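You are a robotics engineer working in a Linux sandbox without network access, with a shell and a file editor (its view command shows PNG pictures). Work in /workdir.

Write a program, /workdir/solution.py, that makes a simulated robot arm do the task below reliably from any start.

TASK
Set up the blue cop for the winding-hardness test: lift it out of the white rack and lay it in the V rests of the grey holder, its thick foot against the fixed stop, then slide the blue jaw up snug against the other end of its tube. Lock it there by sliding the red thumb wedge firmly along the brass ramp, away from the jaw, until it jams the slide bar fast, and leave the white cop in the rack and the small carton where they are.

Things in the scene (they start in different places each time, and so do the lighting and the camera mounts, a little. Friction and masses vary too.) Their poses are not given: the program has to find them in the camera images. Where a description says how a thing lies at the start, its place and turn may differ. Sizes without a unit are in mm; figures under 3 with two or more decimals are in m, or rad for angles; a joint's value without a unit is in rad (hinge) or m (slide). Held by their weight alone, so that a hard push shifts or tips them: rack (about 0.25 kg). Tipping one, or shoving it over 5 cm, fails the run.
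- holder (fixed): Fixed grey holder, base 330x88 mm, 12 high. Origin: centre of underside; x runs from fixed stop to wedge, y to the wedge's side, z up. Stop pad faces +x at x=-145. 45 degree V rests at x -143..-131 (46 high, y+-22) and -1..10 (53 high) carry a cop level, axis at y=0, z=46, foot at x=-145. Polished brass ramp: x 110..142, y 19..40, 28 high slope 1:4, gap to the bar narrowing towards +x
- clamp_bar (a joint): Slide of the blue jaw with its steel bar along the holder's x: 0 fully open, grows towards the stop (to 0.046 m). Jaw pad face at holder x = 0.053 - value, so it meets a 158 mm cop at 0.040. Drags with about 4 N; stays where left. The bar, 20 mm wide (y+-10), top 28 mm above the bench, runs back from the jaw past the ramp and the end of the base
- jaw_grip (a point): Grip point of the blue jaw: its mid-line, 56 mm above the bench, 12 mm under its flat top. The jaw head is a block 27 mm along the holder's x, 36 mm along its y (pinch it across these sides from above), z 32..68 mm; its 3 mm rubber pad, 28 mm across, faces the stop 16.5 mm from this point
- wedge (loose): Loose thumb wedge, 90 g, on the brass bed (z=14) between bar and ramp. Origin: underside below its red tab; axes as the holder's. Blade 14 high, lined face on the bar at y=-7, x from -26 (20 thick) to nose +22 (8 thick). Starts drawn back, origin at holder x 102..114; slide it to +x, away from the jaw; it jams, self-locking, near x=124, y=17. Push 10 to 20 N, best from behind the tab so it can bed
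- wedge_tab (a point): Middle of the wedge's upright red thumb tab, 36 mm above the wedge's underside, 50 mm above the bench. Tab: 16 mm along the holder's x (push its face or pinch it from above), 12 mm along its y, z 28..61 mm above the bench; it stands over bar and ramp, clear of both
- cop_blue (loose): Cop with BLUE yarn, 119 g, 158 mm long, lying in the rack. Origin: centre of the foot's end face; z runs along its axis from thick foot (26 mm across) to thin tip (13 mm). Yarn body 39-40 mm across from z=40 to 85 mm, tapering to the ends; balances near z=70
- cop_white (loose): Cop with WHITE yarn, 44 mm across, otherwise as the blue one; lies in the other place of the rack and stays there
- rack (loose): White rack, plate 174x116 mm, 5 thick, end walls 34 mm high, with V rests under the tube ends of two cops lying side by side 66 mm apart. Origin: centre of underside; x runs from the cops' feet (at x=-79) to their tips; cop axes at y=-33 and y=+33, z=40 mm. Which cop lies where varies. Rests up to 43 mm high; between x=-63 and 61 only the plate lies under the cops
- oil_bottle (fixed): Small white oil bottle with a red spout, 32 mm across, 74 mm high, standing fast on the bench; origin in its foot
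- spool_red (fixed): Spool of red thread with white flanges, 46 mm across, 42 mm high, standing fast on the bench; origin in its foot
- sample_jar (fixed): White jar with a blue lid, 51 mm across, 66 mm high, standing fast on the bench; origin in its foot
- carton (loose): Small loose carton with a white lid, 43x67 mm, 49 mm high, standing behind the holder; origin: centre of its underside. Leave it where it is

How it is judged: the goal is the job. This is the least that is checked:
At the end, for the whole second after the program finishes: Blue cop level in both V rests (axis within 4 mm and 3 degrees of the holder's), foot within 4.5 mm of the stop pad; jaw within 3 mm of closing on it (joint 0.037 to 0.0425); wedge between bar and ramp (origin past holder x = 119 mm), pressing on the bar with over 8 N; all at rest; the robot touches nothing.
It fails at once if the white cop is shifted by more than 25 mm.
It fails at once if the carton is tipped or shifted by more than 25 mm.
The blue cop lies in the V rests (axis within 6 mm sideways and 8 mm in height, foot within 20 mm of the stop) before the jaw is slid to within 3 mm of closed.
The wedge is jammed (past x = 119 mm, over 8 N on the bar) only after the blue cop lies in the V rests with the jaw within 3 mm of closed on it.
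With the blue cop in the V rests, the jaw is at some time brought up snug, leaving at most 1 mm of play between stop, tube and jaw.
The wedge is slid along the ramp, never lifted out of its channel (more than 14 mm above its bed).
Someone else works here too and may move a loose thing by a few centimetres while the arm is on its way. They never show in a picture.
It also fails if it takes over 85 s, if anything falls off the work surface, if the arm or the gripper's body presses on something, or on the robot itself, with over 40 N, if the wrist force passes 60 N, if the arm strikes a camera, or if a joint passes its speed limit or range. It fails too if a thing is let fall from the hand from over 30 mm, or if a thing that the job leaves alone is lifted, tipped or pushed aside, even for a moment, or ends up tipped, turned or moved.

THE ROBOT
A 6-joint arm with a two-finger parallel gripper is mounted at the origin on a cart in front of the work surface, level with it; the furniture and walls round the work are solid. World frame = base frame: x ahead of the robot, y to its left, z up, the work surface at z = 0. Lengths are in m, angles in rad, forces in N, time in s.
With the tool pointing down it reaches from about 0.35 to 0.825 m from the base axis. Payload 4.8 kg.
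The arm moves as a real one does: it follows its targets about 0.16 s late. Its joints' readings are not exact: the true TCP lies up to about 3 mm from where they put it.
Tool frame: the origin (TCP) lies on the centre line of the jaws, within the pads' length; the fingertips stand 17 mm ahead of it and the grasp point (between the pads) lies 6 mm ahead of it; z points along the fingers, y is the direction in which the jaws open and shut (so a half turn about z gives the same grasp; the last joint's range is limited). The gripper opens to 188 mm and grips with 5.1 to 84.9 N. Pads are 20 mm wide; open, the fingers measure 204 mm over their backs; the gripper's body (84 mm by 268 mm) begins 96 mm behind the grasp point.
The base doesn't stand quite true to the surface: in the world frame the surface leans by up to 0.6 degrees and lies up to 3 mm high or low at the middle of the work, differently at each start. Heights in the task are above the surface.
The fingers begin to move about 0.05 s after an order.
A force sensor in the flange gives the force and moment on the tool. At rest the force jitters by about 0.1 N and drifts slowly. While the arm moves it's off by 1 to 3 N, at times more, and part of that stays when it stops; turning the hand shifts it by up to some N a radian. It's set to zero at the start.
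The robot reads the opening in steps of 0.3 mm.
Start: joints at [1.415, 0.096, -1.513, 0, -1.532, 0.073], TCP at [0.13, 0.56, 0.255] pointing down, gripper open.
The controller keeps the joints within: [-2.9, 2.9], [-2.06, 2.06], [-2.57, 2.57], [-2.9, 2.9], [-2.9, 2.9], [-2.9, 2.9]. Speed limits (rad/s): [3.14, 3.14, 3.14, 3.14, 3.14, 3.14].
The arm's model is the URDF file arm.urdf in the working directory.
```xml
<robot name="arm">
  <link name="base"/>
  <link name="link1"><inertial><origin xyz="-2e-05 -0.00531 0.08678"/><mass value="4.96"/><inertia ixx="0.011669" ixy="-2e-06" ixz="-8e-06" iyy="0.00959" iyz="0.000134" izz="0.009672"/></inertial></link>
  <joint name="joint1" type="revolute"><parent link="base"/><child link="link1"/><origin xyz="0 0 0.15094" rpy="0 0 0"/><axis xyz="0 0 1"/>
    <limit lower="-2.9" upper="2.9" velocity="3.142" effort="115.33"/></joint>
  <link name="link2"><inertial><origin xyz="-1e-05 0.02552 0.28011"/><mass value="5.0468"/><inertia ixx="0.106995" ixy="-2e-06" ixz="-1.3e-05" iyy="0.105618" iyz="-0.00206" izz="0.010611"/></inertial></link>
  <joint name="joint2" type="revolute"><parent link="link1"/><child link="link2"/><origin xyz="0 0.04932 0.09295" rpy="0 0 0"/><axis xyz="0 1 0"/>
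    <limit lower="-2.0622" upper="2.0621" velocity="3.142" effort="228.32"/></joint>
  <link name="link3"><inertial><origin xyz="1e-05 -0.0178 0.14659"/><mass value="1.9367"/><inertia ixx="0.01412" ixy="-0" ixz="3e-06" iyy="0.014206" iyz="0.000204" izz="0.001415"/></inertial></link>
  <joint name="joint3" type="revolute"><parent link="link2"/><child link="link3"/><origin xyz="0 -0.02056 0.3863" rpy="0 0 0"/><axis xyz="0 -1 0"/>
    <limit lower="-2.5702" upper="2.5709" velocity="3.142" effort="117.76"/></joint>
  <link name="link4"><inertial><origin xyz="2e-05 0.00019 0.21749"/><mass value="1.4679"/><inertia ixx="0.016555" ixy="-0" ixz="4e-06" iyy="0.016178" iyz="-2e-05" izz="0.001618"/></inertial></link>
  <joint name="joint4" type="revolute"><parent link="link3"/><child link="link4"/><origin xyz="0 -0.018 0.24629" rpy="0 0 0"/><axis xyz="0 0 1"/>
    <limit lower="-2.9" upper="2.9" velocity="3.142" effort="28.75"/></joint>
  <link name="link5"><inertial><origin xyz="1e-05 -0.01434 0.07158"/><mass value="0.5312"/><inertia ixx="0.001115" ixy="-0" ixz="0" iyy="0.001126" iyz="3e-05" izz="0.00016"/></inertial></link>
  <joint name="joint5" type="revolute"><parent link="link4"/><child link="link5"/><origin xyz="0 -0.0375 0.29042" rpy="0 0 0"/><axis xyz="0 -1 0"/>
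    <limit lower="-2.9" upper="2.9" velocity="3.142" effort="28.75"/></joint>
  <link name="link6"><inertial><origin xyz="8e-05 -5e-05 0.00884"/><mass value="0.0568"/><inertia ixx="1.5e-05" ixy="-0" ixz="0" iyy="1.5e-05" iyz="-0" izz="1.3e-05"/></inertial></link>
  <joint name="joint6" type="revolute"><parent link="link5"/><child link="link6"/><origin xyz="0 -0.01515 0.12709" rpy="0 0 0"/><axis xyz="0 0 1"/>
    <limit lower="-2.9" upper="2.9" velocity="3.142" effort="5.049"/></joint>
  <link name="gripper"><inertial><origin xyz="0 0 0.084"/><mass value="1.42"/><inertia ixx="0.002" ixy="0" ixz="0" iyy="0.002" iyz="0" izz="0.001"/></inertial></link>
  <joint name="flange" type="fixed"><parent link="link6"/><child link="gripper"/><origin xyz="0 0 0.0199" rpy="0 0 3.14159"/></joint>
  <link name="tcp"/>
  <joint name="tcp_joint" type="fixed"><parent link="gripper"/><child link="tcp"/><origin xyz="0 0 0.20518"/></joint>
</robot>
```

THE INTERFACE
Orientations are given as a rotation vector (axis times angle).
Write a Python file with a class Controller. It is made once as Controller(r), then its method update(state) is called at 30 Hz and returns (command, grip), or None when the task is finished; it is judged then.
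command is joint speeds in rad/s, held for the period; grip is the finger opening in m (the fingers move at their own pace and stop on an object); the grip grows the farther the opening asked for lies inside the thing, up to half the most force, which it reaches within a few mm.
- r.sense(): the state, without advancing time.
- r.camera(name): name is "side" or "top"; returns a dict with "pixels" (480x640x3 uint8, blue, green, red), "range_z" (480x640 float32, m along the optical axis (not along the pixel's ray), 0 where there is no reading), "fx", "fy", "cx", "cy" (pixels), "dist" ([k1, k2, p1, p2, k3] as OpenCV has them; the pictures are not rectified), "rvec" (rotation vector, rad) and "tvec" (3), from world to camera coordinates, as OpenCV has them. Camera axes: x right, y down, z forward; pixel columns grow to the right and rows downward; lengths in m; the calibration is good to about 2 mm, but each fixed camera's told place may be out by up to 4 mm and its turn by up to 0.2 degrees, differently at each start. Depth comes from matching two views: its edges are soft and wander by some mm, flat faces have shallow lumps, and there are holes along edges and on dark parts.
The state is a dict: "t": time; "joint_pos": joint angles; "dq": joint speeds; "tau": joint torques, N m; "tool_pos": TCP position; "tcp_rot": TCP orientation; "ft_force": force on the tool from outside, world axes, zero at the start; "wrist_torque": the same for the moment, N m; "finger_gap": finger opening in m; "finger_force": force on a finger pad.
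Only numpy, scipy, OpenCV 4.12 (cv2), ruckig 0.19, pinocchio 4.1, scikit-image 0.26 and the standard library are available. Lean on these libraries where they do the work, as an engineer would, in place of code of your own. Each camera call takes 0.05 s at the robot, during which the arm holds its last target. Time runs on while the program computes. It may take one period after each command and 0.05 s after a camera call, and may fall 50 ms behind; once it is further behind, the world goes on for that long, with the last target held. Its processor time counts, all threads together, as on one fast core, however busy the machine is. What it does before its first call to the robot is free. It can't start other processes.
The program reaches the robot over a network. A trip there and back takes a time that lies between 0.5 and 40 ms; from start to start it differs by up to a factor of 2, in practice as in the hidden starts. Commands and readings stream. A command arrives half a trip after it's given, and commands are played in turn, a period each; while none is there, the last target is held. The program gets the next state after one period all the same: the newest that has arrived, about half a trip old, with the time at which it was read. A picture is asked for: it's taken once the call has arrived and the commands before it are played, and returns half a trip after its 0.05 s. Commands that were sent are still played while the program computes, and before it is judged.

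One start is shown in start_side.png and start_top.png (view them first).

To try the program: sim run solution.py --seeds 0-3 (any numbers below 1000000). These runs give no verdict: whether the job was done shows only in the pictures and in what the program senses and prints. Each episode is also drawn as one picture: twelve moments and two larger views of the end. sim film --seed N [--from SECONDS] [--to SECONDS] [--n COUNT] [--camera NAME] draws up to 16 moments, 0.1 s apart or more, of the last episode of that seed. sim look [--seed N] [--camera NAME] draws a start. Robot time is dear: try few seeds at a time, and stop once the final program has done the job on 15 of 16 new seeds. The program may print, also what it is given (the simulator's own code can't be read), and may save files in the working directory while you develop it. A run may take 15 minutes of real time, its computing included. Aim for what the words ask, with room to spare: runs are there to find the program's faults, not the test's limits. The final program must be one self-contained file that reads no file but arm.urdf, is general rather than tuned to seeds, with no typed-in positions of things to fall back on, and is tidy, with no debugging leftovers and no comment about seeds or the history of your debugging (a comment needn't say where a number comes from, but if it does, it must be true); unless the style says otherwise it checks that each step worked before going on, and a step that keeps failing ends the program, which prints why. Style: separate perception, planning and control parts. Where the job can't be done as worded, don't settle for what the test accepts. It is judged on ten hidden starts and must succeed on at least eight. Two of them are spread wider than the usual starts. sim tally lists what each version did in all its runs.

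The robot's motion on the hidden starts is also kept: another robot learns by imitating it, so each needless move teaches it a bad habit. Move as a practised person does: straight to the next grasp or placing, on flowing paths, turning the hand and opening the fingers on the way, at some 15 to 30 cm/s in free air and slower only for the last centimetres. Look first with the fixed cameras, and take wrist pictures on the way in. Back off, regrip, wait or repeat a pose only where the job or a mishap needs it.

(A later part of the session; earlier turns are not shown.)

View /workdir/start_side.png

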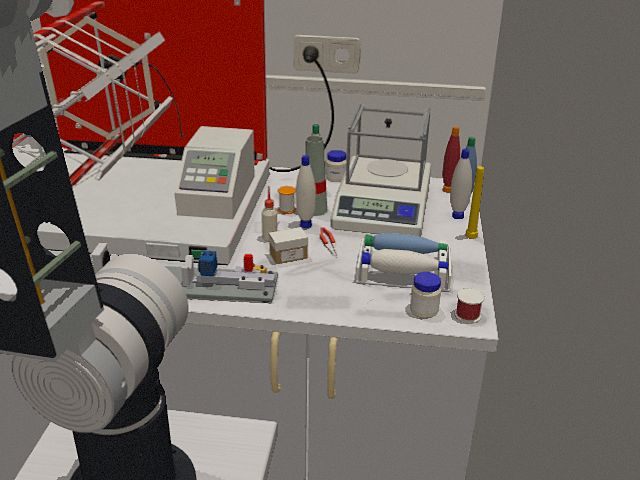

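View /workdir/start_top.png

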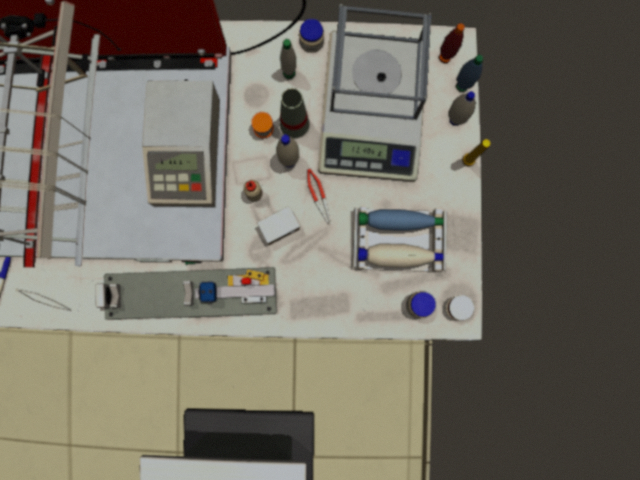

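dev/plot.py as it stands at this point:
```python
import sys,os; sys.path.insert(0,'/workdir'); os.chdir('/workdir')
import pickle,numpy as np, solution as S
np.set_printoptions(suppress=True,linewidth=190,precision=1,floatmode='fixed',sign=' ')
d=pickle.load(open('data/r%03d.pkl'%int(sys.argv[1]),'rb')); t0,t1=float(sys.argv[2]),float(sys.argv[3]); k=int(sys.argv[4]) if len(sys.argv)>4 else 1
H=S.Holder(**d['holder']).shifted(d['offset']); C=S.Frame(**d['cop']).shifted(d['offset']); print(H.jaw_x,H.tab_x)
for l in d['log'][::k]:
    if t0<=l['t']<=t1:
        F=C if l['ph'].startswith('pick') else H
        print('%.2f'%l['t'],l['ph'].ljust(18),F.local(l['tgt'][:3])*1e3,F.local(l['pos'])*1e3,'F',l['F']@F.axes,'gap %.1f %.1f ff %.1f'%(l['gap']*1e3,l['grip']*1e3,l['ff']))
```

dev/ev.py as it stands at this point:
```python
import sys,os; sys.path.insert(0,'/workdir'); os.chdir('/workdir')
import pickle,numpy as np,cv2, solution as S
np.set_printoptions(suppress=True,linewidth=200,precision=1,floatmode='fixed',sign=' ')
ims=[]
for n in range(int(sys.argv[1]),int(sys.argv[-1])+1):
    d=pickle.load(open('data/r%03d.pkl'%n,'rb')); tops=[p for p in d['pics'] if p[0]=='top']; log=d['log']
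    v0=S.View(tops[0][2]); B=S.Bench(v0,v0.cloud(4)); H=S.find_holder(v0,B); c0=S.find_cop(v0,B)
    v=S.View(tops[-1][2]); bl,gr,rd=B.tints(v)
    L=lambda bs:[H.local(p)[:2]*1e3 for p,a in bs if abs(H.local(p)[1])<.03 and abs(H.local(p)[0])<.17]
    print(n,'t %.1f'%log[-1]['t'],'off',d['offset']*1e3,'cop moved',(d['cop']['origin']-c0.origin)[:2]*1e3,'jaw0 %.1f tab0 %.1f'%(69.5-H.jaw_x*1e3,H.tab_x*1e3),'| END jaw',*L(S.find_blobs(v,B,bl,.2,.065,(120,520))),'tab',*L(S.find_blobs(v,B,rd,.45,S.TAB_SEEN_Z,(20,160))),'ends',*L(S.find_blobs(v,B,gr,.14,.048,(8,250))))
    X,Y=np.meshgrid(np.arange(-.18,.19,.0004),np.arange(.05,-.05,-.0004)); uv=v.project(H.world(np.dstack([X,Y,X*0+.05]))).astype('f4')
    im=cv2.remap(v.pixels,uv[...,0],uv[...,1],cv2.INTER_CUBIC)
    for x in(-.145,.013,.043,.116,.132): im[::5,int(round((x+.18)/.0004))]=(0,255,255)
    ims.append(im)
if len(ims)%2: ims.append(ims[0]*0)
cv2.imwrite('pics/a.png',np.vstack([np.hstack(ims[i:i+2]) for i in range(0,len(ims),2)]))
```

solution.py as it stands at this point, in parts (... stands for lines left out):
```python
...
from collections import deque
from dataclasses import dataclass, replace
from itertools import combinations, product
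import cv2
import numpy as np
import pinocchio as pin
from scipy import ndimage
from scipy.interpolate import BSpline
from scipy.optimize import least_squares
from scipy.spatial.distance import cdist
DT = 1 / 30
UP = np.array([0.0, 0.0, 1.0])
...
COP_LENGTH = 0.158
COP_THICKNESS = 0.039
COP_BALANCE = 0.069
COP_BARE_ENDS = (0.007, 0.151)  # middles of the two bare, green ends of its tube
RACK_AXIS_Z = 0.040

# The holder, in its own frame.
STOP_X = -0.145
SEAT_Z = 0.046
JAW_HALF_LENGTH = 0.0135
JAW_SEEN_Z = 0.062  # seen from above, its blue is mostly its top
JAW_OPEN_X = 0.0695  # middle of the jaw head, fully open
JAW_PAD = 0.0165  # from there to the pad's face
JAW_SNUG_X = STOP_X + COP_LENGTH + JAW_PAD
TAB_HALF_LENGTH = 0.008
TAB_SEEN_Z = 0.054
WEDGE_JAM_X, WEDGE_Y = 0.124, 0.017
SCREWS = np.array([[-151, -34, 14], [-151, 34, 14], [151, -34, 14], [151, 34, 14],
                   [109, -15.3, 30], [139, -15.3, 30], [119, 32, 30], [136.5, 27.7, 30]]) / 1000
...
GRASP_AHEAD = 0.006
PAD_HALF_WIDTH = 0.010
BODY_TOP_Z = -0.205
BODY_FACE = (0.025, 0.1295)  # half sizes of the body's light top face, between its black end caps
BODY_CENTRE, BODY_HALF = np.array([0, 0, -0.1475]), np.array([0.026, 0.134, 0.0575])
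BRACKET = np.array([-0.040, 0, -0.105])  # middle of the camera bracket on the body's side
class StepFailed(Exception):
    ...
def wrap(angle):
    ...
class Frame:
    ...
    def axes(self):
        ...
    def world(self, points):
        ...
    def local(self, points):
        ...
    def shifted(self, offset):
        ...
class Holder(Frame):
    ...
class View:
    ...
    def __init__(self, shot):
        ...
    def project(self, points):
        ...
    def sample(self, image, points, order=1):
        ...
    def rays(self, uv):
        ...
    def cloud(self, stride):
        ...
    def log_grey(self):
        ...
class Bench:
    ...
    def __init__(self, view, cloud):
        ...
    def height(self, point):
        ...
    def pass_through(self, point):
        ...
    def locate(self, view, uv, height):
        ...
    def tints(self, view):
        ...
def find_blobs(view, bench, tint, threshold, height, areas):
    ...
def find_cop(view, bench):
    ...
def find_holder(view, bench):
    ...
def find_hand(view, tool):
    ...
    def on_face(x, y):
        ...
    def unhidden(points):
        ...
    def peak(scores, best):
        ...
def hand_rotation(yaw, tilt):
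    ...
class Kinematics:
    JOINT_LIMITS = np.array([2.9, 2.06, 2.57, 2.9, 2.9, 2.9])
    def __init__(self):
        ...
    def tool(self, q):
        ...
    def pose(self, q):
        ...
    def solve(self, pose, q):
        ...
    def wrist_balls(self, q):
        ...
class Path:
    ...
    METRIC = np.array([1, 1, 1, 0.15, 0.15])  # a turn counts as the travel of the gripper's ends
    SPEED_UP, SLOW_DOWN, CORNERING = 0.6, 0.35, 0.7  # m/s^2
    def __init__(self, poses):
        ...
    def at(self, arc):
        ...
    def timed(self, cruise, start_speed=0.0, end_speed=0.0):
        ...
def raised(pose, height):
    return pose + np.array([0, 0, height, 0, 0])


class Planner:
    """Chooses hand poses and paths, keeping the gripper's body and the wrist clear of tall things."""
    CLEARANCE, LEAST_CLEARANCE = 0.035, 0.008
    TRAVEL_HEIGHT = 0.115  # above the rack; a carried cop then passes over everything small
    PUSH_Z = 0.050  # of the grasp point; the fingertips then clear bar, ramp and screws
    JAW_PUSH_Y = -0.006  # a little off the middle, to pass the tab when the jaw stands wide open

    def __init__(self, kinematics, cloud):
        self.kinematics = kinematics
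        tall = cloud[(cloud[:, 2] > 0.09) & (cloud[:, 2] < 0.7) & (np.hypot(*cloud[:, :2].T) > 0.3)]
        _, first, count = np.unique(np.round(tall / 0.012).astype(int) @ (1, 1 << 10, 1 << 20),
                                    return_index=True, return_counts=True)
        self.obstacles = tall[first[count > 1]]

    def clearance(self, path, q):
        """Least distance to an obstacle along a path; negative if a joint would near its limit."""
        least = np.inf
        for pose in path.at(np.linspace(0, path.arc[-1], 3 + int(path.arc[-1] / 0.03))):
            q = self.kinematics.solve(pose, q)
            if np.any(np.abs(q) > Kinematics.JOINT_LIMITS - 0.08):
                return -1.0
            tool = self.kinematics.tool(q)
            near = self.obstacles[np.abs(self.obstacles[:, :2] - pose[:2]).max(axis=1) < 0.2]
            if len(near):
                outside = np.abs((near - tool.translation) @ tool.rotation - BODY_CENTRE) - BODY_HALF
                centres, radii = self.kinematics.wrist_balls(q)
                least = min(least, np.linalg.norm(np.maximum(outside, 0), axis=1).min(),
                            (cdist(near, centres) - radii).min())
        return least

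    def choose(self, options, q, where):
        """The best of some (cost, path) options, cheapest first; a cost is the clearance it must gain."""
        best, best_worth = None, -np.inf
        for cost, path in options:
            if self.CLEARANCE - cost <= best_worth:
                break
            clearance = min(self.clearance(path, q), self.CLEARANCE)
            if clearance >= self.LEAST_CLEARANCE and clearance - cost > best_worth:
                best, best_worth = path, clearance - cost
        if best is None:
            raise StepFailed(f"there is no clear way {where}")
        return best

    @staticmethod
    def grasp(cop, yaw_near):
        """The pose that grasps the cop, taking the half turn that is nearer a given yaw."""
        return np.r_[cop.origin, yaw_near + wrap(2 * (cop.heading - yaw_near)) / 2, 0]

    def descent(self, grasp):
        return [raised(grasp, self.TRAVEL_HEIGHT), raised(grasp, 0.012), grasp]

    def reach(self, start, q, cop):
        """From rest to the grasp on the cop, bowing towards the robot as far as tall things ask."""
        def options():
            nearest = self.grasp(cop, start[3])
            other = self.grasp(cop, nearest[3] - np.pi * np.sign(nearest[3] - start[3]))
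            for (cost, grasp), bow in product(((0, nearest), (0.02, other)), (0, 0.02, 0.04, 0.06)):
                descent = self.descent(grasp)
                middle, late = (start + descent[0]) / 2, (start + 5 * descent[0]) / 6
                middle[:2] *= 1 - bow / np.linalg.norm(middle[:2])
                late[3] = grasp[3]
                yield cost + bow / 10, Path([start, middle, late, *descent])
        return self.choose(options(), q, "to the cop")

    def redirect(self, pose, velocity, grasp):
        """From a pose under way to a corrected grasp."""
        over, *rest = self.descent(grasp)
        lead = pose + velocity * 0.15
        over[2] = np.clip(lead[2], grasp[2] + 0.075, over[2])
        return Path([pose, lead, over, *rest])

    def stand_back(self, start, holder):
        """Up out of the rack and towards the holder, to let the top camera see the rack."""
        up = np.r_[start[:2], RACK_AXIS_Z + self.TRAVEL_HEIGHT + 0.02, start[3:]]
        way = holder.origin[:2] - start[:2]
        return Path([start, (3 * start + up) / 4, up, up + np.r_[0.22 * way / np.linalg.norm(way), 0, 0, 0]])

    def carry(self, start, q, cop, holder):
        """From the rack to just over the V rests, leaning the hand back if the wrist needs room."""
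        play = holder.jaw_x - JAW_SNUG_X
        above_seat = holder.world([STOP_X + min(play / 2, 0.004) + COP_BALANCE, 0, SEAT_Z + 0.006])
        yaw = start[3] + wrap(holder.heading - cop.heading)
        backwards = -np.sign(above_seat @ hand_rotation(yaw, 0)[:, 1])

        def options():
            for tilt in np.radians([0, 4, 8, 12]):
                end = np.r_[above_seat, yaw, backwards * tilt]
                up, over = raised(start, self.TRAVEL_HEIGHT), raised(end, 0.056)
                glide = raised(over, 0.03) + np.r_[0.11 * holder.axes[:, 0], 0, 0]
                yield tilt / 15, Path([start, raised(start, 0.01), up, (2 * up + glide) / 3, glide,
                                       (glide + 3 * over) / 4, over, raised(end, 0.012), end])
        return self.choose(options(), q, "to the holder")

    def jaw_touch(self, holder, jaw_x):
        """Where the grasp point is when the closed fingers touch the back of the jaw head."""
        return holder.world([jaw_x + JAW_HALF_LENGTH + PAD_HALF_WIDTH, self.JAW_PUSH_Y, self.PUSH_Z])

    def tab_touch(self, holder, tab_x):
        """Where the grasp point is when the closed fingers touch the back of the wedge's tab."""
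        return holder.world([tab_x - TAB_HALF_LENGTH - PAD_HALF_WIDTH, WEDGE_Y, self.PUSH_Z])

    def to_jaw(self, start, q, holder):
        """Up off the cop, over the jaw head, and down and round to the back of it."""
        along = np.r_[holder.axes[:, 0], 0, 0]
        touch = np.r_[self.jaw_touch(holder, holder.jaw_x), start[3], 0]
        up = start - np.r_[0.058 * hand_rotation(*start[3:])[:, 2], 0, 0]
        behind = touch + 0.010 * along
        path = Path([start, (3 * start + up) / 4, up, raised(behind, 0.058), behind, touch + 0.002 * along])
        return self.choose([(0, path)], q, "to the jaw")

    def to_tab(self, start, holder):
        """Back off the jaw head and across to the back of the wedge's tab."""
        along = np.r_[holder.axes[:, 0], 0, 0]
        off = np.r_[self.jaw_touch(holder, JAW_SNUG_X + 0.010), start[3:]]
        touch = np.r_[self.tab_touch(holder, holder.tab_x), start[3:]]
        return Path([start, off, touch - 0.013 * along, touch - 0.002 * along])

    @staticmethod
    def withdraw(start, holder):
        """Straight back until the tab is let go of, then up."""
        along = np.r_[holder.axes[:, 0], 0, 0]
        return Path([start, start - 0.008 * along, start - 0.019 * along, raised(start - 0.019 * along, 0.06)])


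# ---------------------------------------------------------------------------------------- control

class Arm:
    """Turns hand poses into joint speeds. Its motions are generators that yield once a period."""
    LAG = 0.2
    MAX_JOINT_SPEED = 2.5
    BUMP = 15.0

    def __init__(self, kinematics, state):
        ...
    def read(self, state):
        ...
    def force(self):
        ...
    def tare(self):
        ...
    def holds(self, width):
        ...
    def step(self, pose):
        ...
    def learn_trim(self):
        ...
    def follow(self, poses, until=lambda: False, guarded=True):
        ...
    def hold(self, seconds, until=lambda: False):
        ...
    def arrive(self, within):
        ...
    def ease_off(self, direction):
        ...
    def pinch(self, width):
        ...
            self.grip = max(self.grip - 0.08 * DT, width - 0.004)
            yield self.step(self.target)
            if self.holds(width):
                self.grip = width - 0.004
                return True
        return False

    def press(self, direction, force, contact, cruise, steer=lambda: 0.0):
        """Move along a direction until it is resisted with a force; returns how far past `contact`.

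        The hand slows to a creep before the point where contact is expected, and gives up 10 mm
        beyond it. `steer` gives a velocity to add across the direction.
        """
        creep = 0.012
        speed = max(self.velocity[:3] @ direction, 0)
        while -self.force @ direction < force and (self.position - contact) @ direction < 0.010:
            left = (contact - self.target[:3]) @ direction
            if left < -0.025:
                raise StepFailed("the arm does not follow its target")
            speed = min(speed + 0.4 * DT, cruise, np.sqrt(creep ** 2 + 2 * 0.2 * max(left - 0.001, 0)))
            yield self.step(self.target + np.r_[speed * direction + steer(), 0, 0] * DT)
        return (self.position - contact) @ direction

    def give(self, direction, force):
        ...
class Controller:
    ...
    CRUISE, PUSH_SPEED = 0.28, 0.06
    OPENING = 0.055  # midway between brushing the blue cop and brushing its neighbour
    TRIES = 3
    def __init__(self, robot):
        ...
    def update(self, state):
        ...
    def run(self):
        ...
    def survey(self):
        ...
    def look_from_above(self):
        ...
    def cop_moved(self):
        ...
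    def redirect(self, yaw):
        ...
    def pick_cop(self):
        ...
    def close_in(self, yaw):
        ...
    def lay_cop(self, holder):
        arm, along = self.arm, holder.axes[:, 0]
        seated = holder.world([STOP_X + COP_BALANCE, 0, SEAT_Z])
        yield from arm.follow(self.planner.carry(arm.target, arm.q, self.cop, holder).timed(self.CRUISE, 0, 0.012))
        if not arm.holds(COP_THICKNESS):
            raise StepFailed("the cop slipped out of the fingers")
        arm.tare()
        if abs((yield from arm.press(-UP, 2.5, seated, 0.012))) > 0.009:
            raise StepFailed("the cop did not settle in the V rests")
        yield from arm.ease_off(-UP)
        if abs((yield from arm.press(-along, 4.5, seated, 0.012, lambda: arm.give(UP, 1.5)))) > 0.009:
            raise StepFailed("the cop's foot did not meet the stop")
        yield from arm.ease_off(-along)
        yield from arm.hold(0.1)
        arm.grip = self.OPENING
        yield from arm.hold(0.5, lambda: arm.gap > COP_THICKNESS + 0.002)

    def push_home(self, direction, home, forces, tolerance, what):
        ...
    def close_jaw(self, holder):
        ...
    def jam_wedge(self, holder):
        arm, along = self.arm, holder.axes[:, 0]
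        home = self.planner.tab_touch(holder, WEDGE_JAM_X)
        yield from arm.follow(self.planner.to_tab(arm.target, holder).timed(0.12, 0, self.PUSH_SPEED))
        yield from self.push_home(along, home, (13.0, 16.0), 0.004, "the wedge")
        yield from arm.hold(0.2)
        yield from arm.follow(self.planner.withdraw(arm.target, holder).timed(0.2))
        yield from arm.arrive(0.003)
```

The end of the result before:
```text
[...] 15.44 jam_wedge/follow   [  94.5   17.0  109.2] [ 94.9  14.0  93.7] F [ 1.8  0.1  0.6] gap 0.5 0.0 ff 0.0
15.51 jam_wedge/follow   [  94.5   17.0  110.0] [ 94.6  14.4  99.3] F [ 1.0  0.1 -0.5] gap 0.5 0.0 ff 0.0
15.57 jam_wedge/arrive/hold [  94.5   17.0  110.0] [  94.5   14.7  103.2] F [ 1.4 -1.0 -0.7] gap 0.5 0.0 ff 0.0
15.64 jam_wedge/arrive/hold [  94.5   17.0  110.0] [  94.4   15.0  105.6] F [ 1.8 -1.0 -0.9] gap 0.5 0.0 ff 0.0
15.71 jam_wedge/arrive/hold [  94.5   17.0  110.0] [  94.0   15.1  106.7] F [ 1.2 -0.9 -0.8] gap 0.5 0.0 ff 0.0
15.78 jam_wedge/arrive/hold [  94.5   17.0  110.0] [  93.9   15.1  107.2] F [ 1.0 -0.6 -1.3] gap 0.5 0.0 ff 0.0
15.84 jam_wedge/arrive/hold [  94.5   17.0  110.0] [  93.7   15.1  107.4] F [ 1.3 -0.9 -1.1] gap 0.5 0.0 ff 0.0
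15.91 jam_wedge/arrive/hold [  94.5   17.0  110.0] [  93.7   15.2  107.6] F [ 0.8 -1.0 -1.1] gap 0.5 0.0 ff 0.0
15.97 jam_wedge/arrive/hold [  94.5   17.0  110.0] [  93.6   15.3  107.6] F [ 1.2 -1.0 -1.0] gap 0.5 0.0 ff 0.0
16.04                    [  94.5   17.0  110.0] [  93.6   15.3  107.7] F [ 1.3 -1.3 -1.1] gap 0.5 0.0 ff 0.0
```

```bash
cd /workdir; python - <<'E'
s=open('dev/ev.py').read()
s=s.replace("    X,Y=np.meshgrid","""    def screws(v,x0):
        g=np.log(v.pixels[...,0].astype('f4')+20); sp=cv2.GaussianBlur(g,(0,0),2.)-cv2.GaussianBlur(g,(0,0),.7); xs=x0+np.arange(-.005,.005,.0001)
        sc=sum(v.sample(sp,H.world(np.c_[xs+dx,xs*0+dy,xs*0+.069]),3) for dx in(-.006,.006) for dy in(-.0007,0,.0007)); return xs[sc.argmax()]*1e3
    w=[l for l in log if l['ph'].startswith('jam') and 'to_tab' not in l['ph']]; fw=max(-(l['raw']-log[-1]['raw'])@H.axes[:,0] for l in w)
    print('    joint by screws: start %.1f (blob %.1f) end %.1f'%(69.5-screws(v0,H.jaw_x),69.5-H.jaw_x*1e3,69.5-screws(v,.030)),'wedge push %.1f'%fw,'ff %.1f'%max(l['ff'] for l in w[15:]))
    X,Y=np.meshgrid""")
open('dev/ev.py','w').write(s)
E
python dev/ev.py 0 2; python - <<'E'
import pickle,numpy as np,sys
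sys.path.insert(0,'/workdir'); import solution as S
np.set_printoptions(suppress=True,linewidth=200,precision=1,floatmode='fixed',sign=' ')
d=pickle.load(open('/workdir/data/r001.pkl','rb')); K=S.Kinematics()
L=[l for l in d['log'] if 8.2<l['t']<9.9]
for l in L[::2]: print('%.2f'%l['t'],(l['q']-L[0]['q'])*1e3,(K.solve(l['tgt'],l['q'])+l['trim']-l['q'])*1e3,l['tau']-L[0]['tau'],l['F'],l['M'].round(2).tolist())
E
python dev/plot.py 2 7.9 10.2 2
```

```text
0 t 16.6 off [-2.0 -0.1 -1.2] cop moved [-0.1 -0.2] jaw0 20.9 tab0 110.8 | END jaw [-65.3  -0.0] [29.0 -0.4] tab [ 125.5   16.6] ends [-141.0   -0.4] [ 2.8  0.0]
    joint by screws: start 19.9 (blob 20.9) end 39.5 wedge push 14.7 ff 6.8
1 t 16.0 off [ 3.9 -5.4  0.0] cop moved [ 0.0 -0.0] jaw0 10.3 tab0 107.6 | END jaw [ 30.6   0.1] [-69.9   2.3] tab [ 125.7   17.0] ends [ 3.8  0.6] [-140.2    0.7]
    joint by screws: start 10.4 (blob 10.3) end 40.0 wedge push 17.3 ff 8.4
2 t 16.0 off [-2.0  1.8 -5.6] cop moved [ 0.0  0.0] jaw0 26.6 tab0 113.9 | END jaw [-65.1   1.5] [ 31.1   0.1] tab [ 125.5   16.9] ends [-140.9   -0.2] [ 2.9  0.2]
    joint by screws: start 27.5 (blob 26.6) end 39.5 wedge push 16.9 ff 8.8
8.21 [ 0.0  0.0  0.0  0.0  0.0  0.0] [ 2.3  8.0 -2.6  4.6  9.3 -0.2] [ 0.0  0.0  0.0  0.0  0.0  0.0] [ 0.2  0.6 -0.2] [0.02, -0.01, -0.01]
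8.28 [-0.0  1.0 -0.6 -0.1  2.0 -0.7] [ 2.4  8.0 -2.7  4.6  8.9  0.5] [ 0.0  0.5 -0.5  0.0 -0.1  0.0] [-0.5  0.3  1.4] [0.02, -0.04, -0.01]
8.34 [-0.0  1.6 -0.5 -0.1  2.8  0.6] [ 2.3  6.9 -2.5  4.7  7.4 -0.8] [ 0.1  2.0 -2.1 -0.0  0.0  0.0] [ 0.0  0.1  5.0] [0.09, 0.05, -0.08]
8.41 [ 0.0  2.0 -0.4 -0.1  2.7  0.7] [ 4.0  6.5 -2.1  4.7  7.2  0.8] [ 0.2  3.0 -3.4 -0.0  0.0 -0.1] [-0.4  0.8  8.1] [0.17, 0.07, -0.08]
8.47 [ 0.0  2.3 -0.2 -0.2  2.6  0.7] [ 5.7  6.4 -1.7  4.7  6.7  2.4] [ 0.4  3.5 -3.3  0.0  0.0 -0.0] [-0.4  0.7  8.8] [0.19, 0.08, -0.09]
8.54 [ 0.7  2.3 -0.3 -1.0  2.6  1.0] [ 6.7  6.3 -1.2  5.6  6.3  3.8] [ 0.7  3.4 -2.7  0.3  0.0  0.1] [-0.3 -0.0  8.7] [-0.02, 0.01, -0.16]
8.61 [ 1.5  2.4 -0.3 -1.6  2.6  2.1] [ 7.5  6.3 -0.6  6.2  5.7  4.4] [ 1.0  3.2 -1.9  0.5 -0.1  0.1] [ 0.1 -0.1  8.1] [-0.09, -0.07, -0.14]
8.68 [ 2.5  2.6 -0.4 -1.6  2.9  3.4] [ 8.3  6.2 -0.1  6.2  5.0  4.8] [ 0.9  3.0 -1.2  0.5 -0.4  0.1] [-0.1 -0.6  7.5] [-0.07, -0.07, -0.13]
8.74 [ 3.6  2.8 -0.6 -1.4  3.7  4.5] [ 8.7  6.2  0.6  6.0  3.9  5.4] [ 0.9  2.6 -0.3  0.5 -0.5  0.2] [-0.4 -0.6  4.2] [0.0, -0.16, -0.07]
8.81 [ 4.7  3.1 -0.6 -1.8  4.2  5.8] [ 9.3  6.1  1.1  6.3  3.2  5.7] [ 1.0  2.4  0.4  0.6 -0.6  0.2] [ 0.4 -0.7  5.5] [-0.2, -0.1, -0.02]
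8.88 [ 4.7  3.2 -0.5 -1.7  4.2  6.1] [ 11.0   6.1   1.4   6.2   2.9   7.1] [ 0.9  2.7  1.2  0.7 -0.8  0.2] [-0.2 -0.5  7.1] [-0.07, -0.01, 0.0]
8.94 [ 4.8  3.4 -0.4 -1.7  4.1  6.2] [ 12.6   6.0   1.8   6.3   2.6   8.7] [ 0.9  3.0  2.0  0.7 -0.9  0.2] [-0.3 -0.7  7.9] [-0.12, -0.02, -0.0]
9.01 [ 4.8  3.4 -0.3 -1.8  4.0  6.2] [ 14.2   6.1   2.3   6.3   2.2  10.3] [ 1.0  3.3  2.8  0.8 -1.0  0.2] [-0.2 -0.7  8.2] [-0.11, -0.02, 0.01]
9.07 [ 6.3  3.6 -0.3 -2.5  4.1  7.9] [ 14.4   6.0   2.8   7.1   1.6  10.3] [ 1.5  3.1  3.7  1.0 -1.2  0.2] [ 0.5 -1.9  7.8] [-0.32, -0.15, -0.02]
9.14 [ 8.0  3.7 -0.3 -2.6  4.5  9.6] [ 14.4   6.0   3.4   7.2   0.9  10.2] [ 1.6  3.2  4.6  1.0 -1.3  0.2] [ 0.7 -1.9  8.5] [-0.33, -0.15, -0.01]
9.21 [ 9.6  3.7 -0.3 -2.7  4.8 11.3] [ 14.4   6.0   3.9   7.3   0.1  10.2] [ 1.5  3.3  5.5  1.0 -1.5  0.2] [ 0.8 -2.0  8.9] [-0.34, -0.16, -0.02]
9.28 [11.3  3.8 -0.3 -2.7  5.2 13.0] [14.4  6.1  4.5  7.3 -0.8 10.2] [ 1.4  3.3  6.3  1.0 -1.7  0.3] [ 0.5 -1.2  8.0] [-0.29, -0.14, -0.02]
9.34 [13.0  3.9 -0.3 -3.0  5.5 14.9] [14.4  6.1  5.0  7.5 -1.6 10.0] [ 1.4  3.3  7.3  1.0 -1.6  0.2] [ 0.6 -1.8  8.1] [-0.44, -0.2, -0.01]
9.41 [14.5  4.1 -0.3 -5.0  5.3 17.3] [14.6  6.1  5.6  9.6 -1.7  9.2] [ 1.8  2.8  7.5  1.1 -1.7  0.2] [ 0.8 -2.0  6.6] [-0.46, -0.21, -0.02]
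9.47 [16.0  4.4 -0.2 -7.2  5.0 19.8] [14.7  5.9  5.9 11.7 -1.7  8.4] [ 2.0  2.2  8.1  1.0 -1.6  0.2] [ 1.1 -2.7  5.4] [-0.5, -0.22, -0.02]
9.54 [17.9  4.9  0.1 -9.8  4.3 23.0] [14.4  5.8  6.1 14.4 -1.2  6.8] [ 2.7  1.3  9.5  1.9 -1.6  0.2] [ 1.8 -4.3  3.2] [-0.95, -0.38, -0.01]
9.61 [ 19.4   5.3   1.0 -11.3   2.1  27.8] [ -7.8   0.8   0.9  15.8   0.8 -18.7] [ 5.7  1.2  9.6  2.8 -1.6  0.1] [ 2.7 -8.3  2.8] [-1.88, -0.66, -0.17]
9.68 [ 19.8   5.4   1.2 -11.7   1.7  28.5] [ -8.2   0.7   0.7  16.3   1.2 -19.4] [-4.6 -3.8  8.3  2.8 -1.7 -0.3] [ 3.3 -8.2  2.4] [-1.86, -0.71, -0.21]
9.74 [17.0  5.5  1.1 -8.5  3.2 21.3] [ -5.3   0.6   0.8  13.0  -0.2 -12.2] [-7.1 -9.6  5.7  2.8 -1.7 -0.1] [ 1.3 -2.7  2.7] [-0.57, -0.24, -0.06]
9.81 [13.6  5.4  1.3 -3.8  3.5 15.6] [-2.0  0.7  0.6  8.3 -0.6 -6.5] [ -6.7 -13.4   5.7   2.7  -1.7  -0.1] [ 0.6 -2.9  4.0] [-0.46, -0.33, -0.03]
9.88 [ 13.7   5.6   0.8   1.3   1.3  12.1] [-2.1 -1.3  2.5  3.3 -1.6 -3.0] [ -8.1 -16.9   6.1   1.8  -1.5  -0.1] [-0.4  0.2 -0.1] [0.05, 0.04, -0.01]
0.042910344038793846 0.11392696813100808
7.95 lay_cop/follow     [-51.7   0.0 113.5] [-22.6  -0.4 125.3] F [-2.0 -2.5 -1.5] gap 38.3 35.0 ff 42.4
8.02 lay_cop/follow     [-59.9   0.0 111.2] [-34.3  -1.5 121.4] F [ 0.5 -1.5 -2.3] gap 38.3 35.0 ff 42.4
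8.08 lay_cop/follow     [-65.9   0.0 107.2] [-45.1  -2.0 118.3] F [-1.2 -1.2 -1.5] gap 38.3 35.0 ff 42.4
8.15 lay_cop/follow     [-69.9  -0.0 100.3] [-54.5  -1.6 115.2] F [ 0.2 -2.2 -1.5] gap 38.3 35.0 ff 42.4
8.22 lay_cop/follow     [-71.8   0.0  90.3] [-61.9  -0.8 111.0] F [-1.4 -2.0 -0.5] gap 38.3 35.0 ff 42.4
8.28 lay_cop/follow     [-72.0   0.0  80.1] [-67.1  -0.4 105.0] F [-0.8 -1.1 -1.9] gap 38.3 35.0 ff 42.4
8.35 lay_cop/follow     [-72.0  -0.0  71.5] [-71.0   1.1  98.8] F [ 0.9 -1.8  0.2] gap 38.3 35.0 ff 42.4
8.42 lay_cop/follow     [-72.0  -0.0  64.5] [-73.3   2.9  90.1] F [-0.8 -1.1 -0.4] gap 38.3 35.0 ff 42.4
8.48 lay_cop/follow     [-72.0  -0.0  59.1] [-73.2   2.1  80.3] F [ 0.2 -1.2 -1.3] gap 38.3 35.0 ff 42.4
8.55 lay_cop/follow     [-72.0  -0.0  55.5] [-72.7   1.7  71.7] F [-0.1 -1.0 -2.4] gap 38.3 35.0 ff 42.4
8.62 lay_cop/follow     [-72.0  -0.0  53.2] [-72.4   1.4  64.7] F [ 1.3 -0.8 -2.9] gap 38.3 35.0 ff 42.4
8.68 lay_cop/press      [-72.0   0.0  51.6] [-72.1   1.2  59.4] F [-0.0  0.0 -0.2] gap 38.3 35.0 ff 42.4
8.75 lay_cop/press      [-72.0   0.0  50.8] [-72.0   1.2  55.8] F [-1.1  1.0  0.6] gap 38.3 35.0 ff 42.4
8.82 lay_cop/press      [-72.0   0.0  50.0] [-72.0   1.0  53.3] F [-1.0 -0.2  0.1] gap 38.3 35.0 ff 42.4
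8.88 lay_cop/press      [-72.0   0.0  49.2] [-72.0   1.0  51.6] F [-0.8 -0.1  0.7] gap 38.3 35.0 ff 42.4
8.95 lay_cop/press      [-72.0   0.0  48.4] [-72.0   1.0  50.5] F [-0.0 -0.9  1.0] gap 38.3 35.0 ff 42.4
9.02 lay_cop/press      [-72.0   0.0  47.6] [-72.0   0.8  49.6] F [-0.4 -0.7  1.9] gap 38.3 35.0 ff 42.4
9.08 lay_cop/press      [-72.0   0.0  46.8] [-71.6  -0.0  48.7] F [-0.1 -1.2  2.1] gap 38.3 35.0 ff 42.4
9.15 lay_cop/press      [-72.0   0.0  46.0] [-70.8  -1.3  47.8] F [-0.9  0.2  1.6] gap 38.3 35.0 ff 42.4
9.22 lay_cop/ease_off   [-72.0   0.0  47.3] [-70.9  -1.5  47.1] F [-0.1 -2.9  6.2] gap 38.3 35.0 ff 42.4
9.28 lay_cop/press      [-72.8   0.0  47.5] [-71.0  -1.5  47.0] F [ 0.0 -4.7  9.7] gap 38.3 35.0 ff 42.4
9.35 lay_cop/press      [-73.6   0.0  47.8] [-71.1  -1.4  47.0] F [ 0.1 -3.9  8.7] gap 38.3 35.0 ff 42.4
9.42 lay_cop/press      [-74.4   0.0  48.0] [-71.4  -1.5  46.9] F [ 0.2 -3.4  7.3] gap 38.3 35.0 ff 42.4
9.48 lay_cop/press      [-75.2   0.0  48.2] [-72.1  -1.4  46.8] F [ 0.1 -3.4  8.1] gap 38.3 35.0 ff 42.4
9.55 lay_cop/press      [-76.0   0.0  48.4] [-72.5  -1.4  46.5] F [ 1.0 -3.3  8.5] gap 38.3 35.0 ff 42.4
9.62 lay_cop/press      [-76.8   0.0  48.7] [-72.6  -1.5  46.4] F [ 2.4 -3.4 11.3] gap 38.3 35.0 ff 42.4
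9.68 lay_cop/press      [-77.6   0.0  48.9] [-72.7  -1.5  46.4] F [ 3.2 -4.0 12.5] gap 38.3 35.0 ff 42.4
9.75 lay_cop/press      [-78.4   0.0  49.2] [-72.9  -1.5  46.4] F [ 3.4 -5.5 12.6] gap 38.3 35.0 ff 42.4
9.82 lay_cop/press      [-79.2   0.0  49.5] [-73.5  -1.4  46.4] F [ 2.9 -5.1 11.9] gap 38.3 35.0 ff 42.4
9.88 lay_cop/press      [-80.0   0.0  49.7] [-74.4  -1.4  46.4] F [ 2.5 -4.9 10.4] gap 38.3 35.0 ff 42.4
9.95 lay_cop/press      [-80.8   0.0  50.0] [-75.3  -1.4  46.4] F [ 1.8 -4.5  9.2] gap 38.3 35.0 ff 42.4
10.02 lay_cop/press      [-81.6   0.0  50.2] [-76.2  -1.5  46.4] F [ 1.8 -4.3  6.8] gap 38.3 35.0 ff 42.4
10.08 lay_cop/press      [-82.4  -0.0  50.4] [-76.2  -1.4  46.4] F [ 2.2 -5.1  7.7] gap 38.3 35.0 ff 42.4
10.15 lay_cop/press      [-83.2  -0.0  50.6] [-76.2  -1.4  46.4] F [ 3.2 -4.7  7.3] gap 38.3 35.0 ff 42.4
```

```bash
cd /workdir; python - <<'E'
s=open('solution.py').read()
s=s.replace('''        """Back off the jaw head and across to the back of the wedge's tab."""''','''        """Back off the jaw head, across to the back of the tab, and on until the wedge is nearly home."""''')
s=s.replace('''        return Path([start, off, touch - 0.013 * along, touch - 0.002 * along])
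''','''        end = np.r_[self.tab_touch(holder, WEDGE_JAM_X), start[3:]]
        return Path([start, off, touch - 0.014 * along, touch, end])
''')
s=s.replace('''    def press(self, direction, force, contact, cruise, steer=lambda: 0.0):''','''    def press(self, direction, force, contact, cruise, creep=CREEP, steer=lambda: 0.0):''').replace("        creep = 0.012\n","").replace("    BUMP = 15.0\n","    BUMP = 15.0\n    CREEP = 0.012\n")
s=s.replace("timed(self.CRUISE, 0, 0.012))","timed(self.CRUISE, 0, arm.CREEP))").replace("arm.press(-UP, 2.5, seated, 0.012)","arm.press(-UP, 3.0, seated, arm.CREEP)")
s=s.replace("arm.press(-along, 4.5, seated, 0.012, lambda: arm.give(UP, 1.5))","arm.press(-along, 5.0, seated, 0.018, 0.018, lambda: arm.give(UP, 1.5))")
s=s.replace("timed(0.12, 0, self.PUSH_SPEED))","timed(0.1, 0, arm.CREEP))").replace("(13.0, 16.0)","(12.5, 16.0)").replace("PUSH_Z = 0.050","PUSH_Z = 0.051")
s=s.replace("JAW_SEEN_Z = 0.062","JAW_SEEN_Z = 0.060")
open('solution.py','w').write(s)
E
python dev/mk.py; sim run dev/run.py --seeds 100-107 | grep -v drawn;  python dev/ev.py 3 10
```

View /workdir/pics/a.png

```text
seed 100: ran (17.48 s, 0.07 s of it while the program computed)
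  peaks (forces smoothed over 0.04 s; joint_speed as a share of its limit): {'wrist_N': 15.75, 'joint_speed': 0.25}
  printed:
    Done: the cop is clamped and the wedge jammed.
    t 14.48 offset [2.9 3.8 2.8]
    saved 6
seed 101: ran (19.05 s, 0.09 s of it while the program computed)
  peaks (forces smoothed over 0.04 s; joint_speed as a share of its limit): {'wrist_N': 15.0, 'joint_speed': 0.26}
  printed:
    Done: the cop is clamped and the wedge jammed.
    t 15.84 offset [-0.3 -1.2  4.8]
    saved 5
seed 102: ran (18.5 s, 0.08 s of it while the program computed)
  peaks (forces smoothed over 0.04 s; joint_speed as a share of its limit): {'wrist_N': 15.14, 'joint_speed': 0.26}
  printed:
    Done: the cop is clamped and the wedge jammed.
    t 15.22 offset [-3.3 -1.3  0.3]
    saved 4
seed 103: ran (18.1 s, 0.08 s of it while the program computed)
  peaks (forces smoothed over 0.04 s; joint_speed as a share of its limit): {'wrist_N': 16.39, 'joint_speed': 0.24}
  printed:
    Done: the cop is clamped and the wedge jammed.
    t 15.03 offset [-0.  -5.6  4.8]
    saved 3
seed 104: ran (18.2 s, 0.08 s of it while the program computed)
  peaks (forces smoothed over 0.04 s; joint_speed as a share of its limit): {'wrist_N': 15.68, 'joint_speed': 0.28}
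  printed:
    Done: the cop is clamped and the wedge jammed.
    t 15.09 offset [4.2 1.5 0.7]
    saved 7
seed 105: ran (18.73 s, 0.08 s of it while the program computed)
  peaks (forces smoothed over 0.04 s; joint_speed as a share of its limit): {'wrist_N': 14.84, 'joint_speed': 0.26}
  printed:
    Done: the cop is clamped and the wedge jammed.
    t 15.6 offset [-1.5 -5.4 -2.6]
    saved 10
seed 106: ran (17.73 s, 0.08 s of it while the program computed)
  peaks (forces smoothed over 0.04 s; joint_speed as a share of its limit): {'wrist_N': 14.95, 'joint_speed': 0.29}
  printed:
    Done: the cop is clamped and the wedge jammed.
    t 14.66 offset [ 3.1  4.2 -0.6]
    saved 8
seed 107: ran (17.93 s, 0.07 s of it while the program computed)
  peaks (forces smoothed over 0.04 s; joint_speed as a share of its limit): {'wrist_N': 15.05, 'joint_speed': 0.28}
  printed:
    Done: the cop is clamped and the wedge jammed.
    t 14.69 offset [-0.1  3.1  2.1]
    saved 9
8 run
3 t 15.0 off [-0.0 -5.6  4.8] cop moved [ 0.0 -0.0] jaw0 29.0 tab0 104.1 | END jaw [29.8 -0.6] tab [ 126.2   16.2] ends [-140.9   -0.4] [ 3.3 -0.3]
    joint by screws: start 29.0 (blob 29.0) end 39.9 wedge push 16.0 ff 7.8
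4 t 15.2 off [-3.3 -1.3  0.3] cop moved [-0.0 -0.0] jaw0 23.2 tab0 107.7 | END jaw [30.1 -0.1] tab [ 125.8   16.9] ends [-141.1    0.2] [ 2.6  0.5]
    joint by screws: start 22.9 (blob 23.2) end 39.8 wedge push 15.6 ff 7.7
5 t 15.8 off [-0.3 -1.2  4.8] cop moved [-0.0 -0.1] jaw0 9.8 tab0 113.5 | END jaw [29.8 -0.5] tab [ 126.3   16.9] ends [-140.7   -0.1] [ 3.5  0.0]
    joint by screws: start 10.1 (blob 9.8) end 40.5 wedge push 14.7 ff 7.4
6 t 14.5 off [ 2.9  3.8  2.8] cop moved [-0.0  0.0] jaw0 33.8 tab0 109.3 | END jaw [ 28.9   0.3] tab [ 125.5   17.0] ends [-140.7    0.6] [ 3.1  0.6]
    joint by screws: start 33.2 (blob 33.8) end 40.1 wedge push 16.5 ff 7.9
7 t 15.1 off [ 4.2  1.5  0.7] cop moved [-0.0  0.0] jaw0 12.4 tab0 111.5 | END jaw [-95.4   2.1] [-42.5  -1.6] [30.4 -0.0] tab [ 125.8   16.7] ends [-140.1    0.4] [ 3.6  0.6]
    joint by screws: start 12.7 (blob 12.4) end 40.0 wedge push 16.3 ff 7.7
8 t 14.7 off [ 3.1  4.2 -0.6] cop moved [ 0.0 -0.0] jaw0 32.4 tab0 104.2 | END jaw [30.6 -0.3] tab [ 125.7   16.9] ends [-139.6   -0.9] [ 3.6 -0.2]
    joint by screws: start 32.5 (blob 32.4) end 39.8 wedge push 15.0 ff 7.3
9 t 14.7 off [-0.1  3.1  2.1] cop moved [ 0.0  0.0] jaw0 16.2 tab0 103.7 | END jaw [30.3 -0.5] tab [ 126.1   16.8] ends [-141.0    0.1] [ 3.2  0.0]
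    joint by screws: start 16.9 (blob 16.2) end 40.0 wedge push 14.9 ff 7.4
10 t 15.6 off [-1.5 -5.4 -2.6] cop moved [ 0.1  0.0] jaw0 13.1 tab0 105.2 | END jaw [ 29.7   0.1] [-35.2  -2.2] tab [ 125.8   16.9] ends [-140.7    0.4] [ 3.4  0.6]
    joint by screws: start 13.4 (blob 13.1) end 40.1 wedge push 14.8 ff 7.3
```

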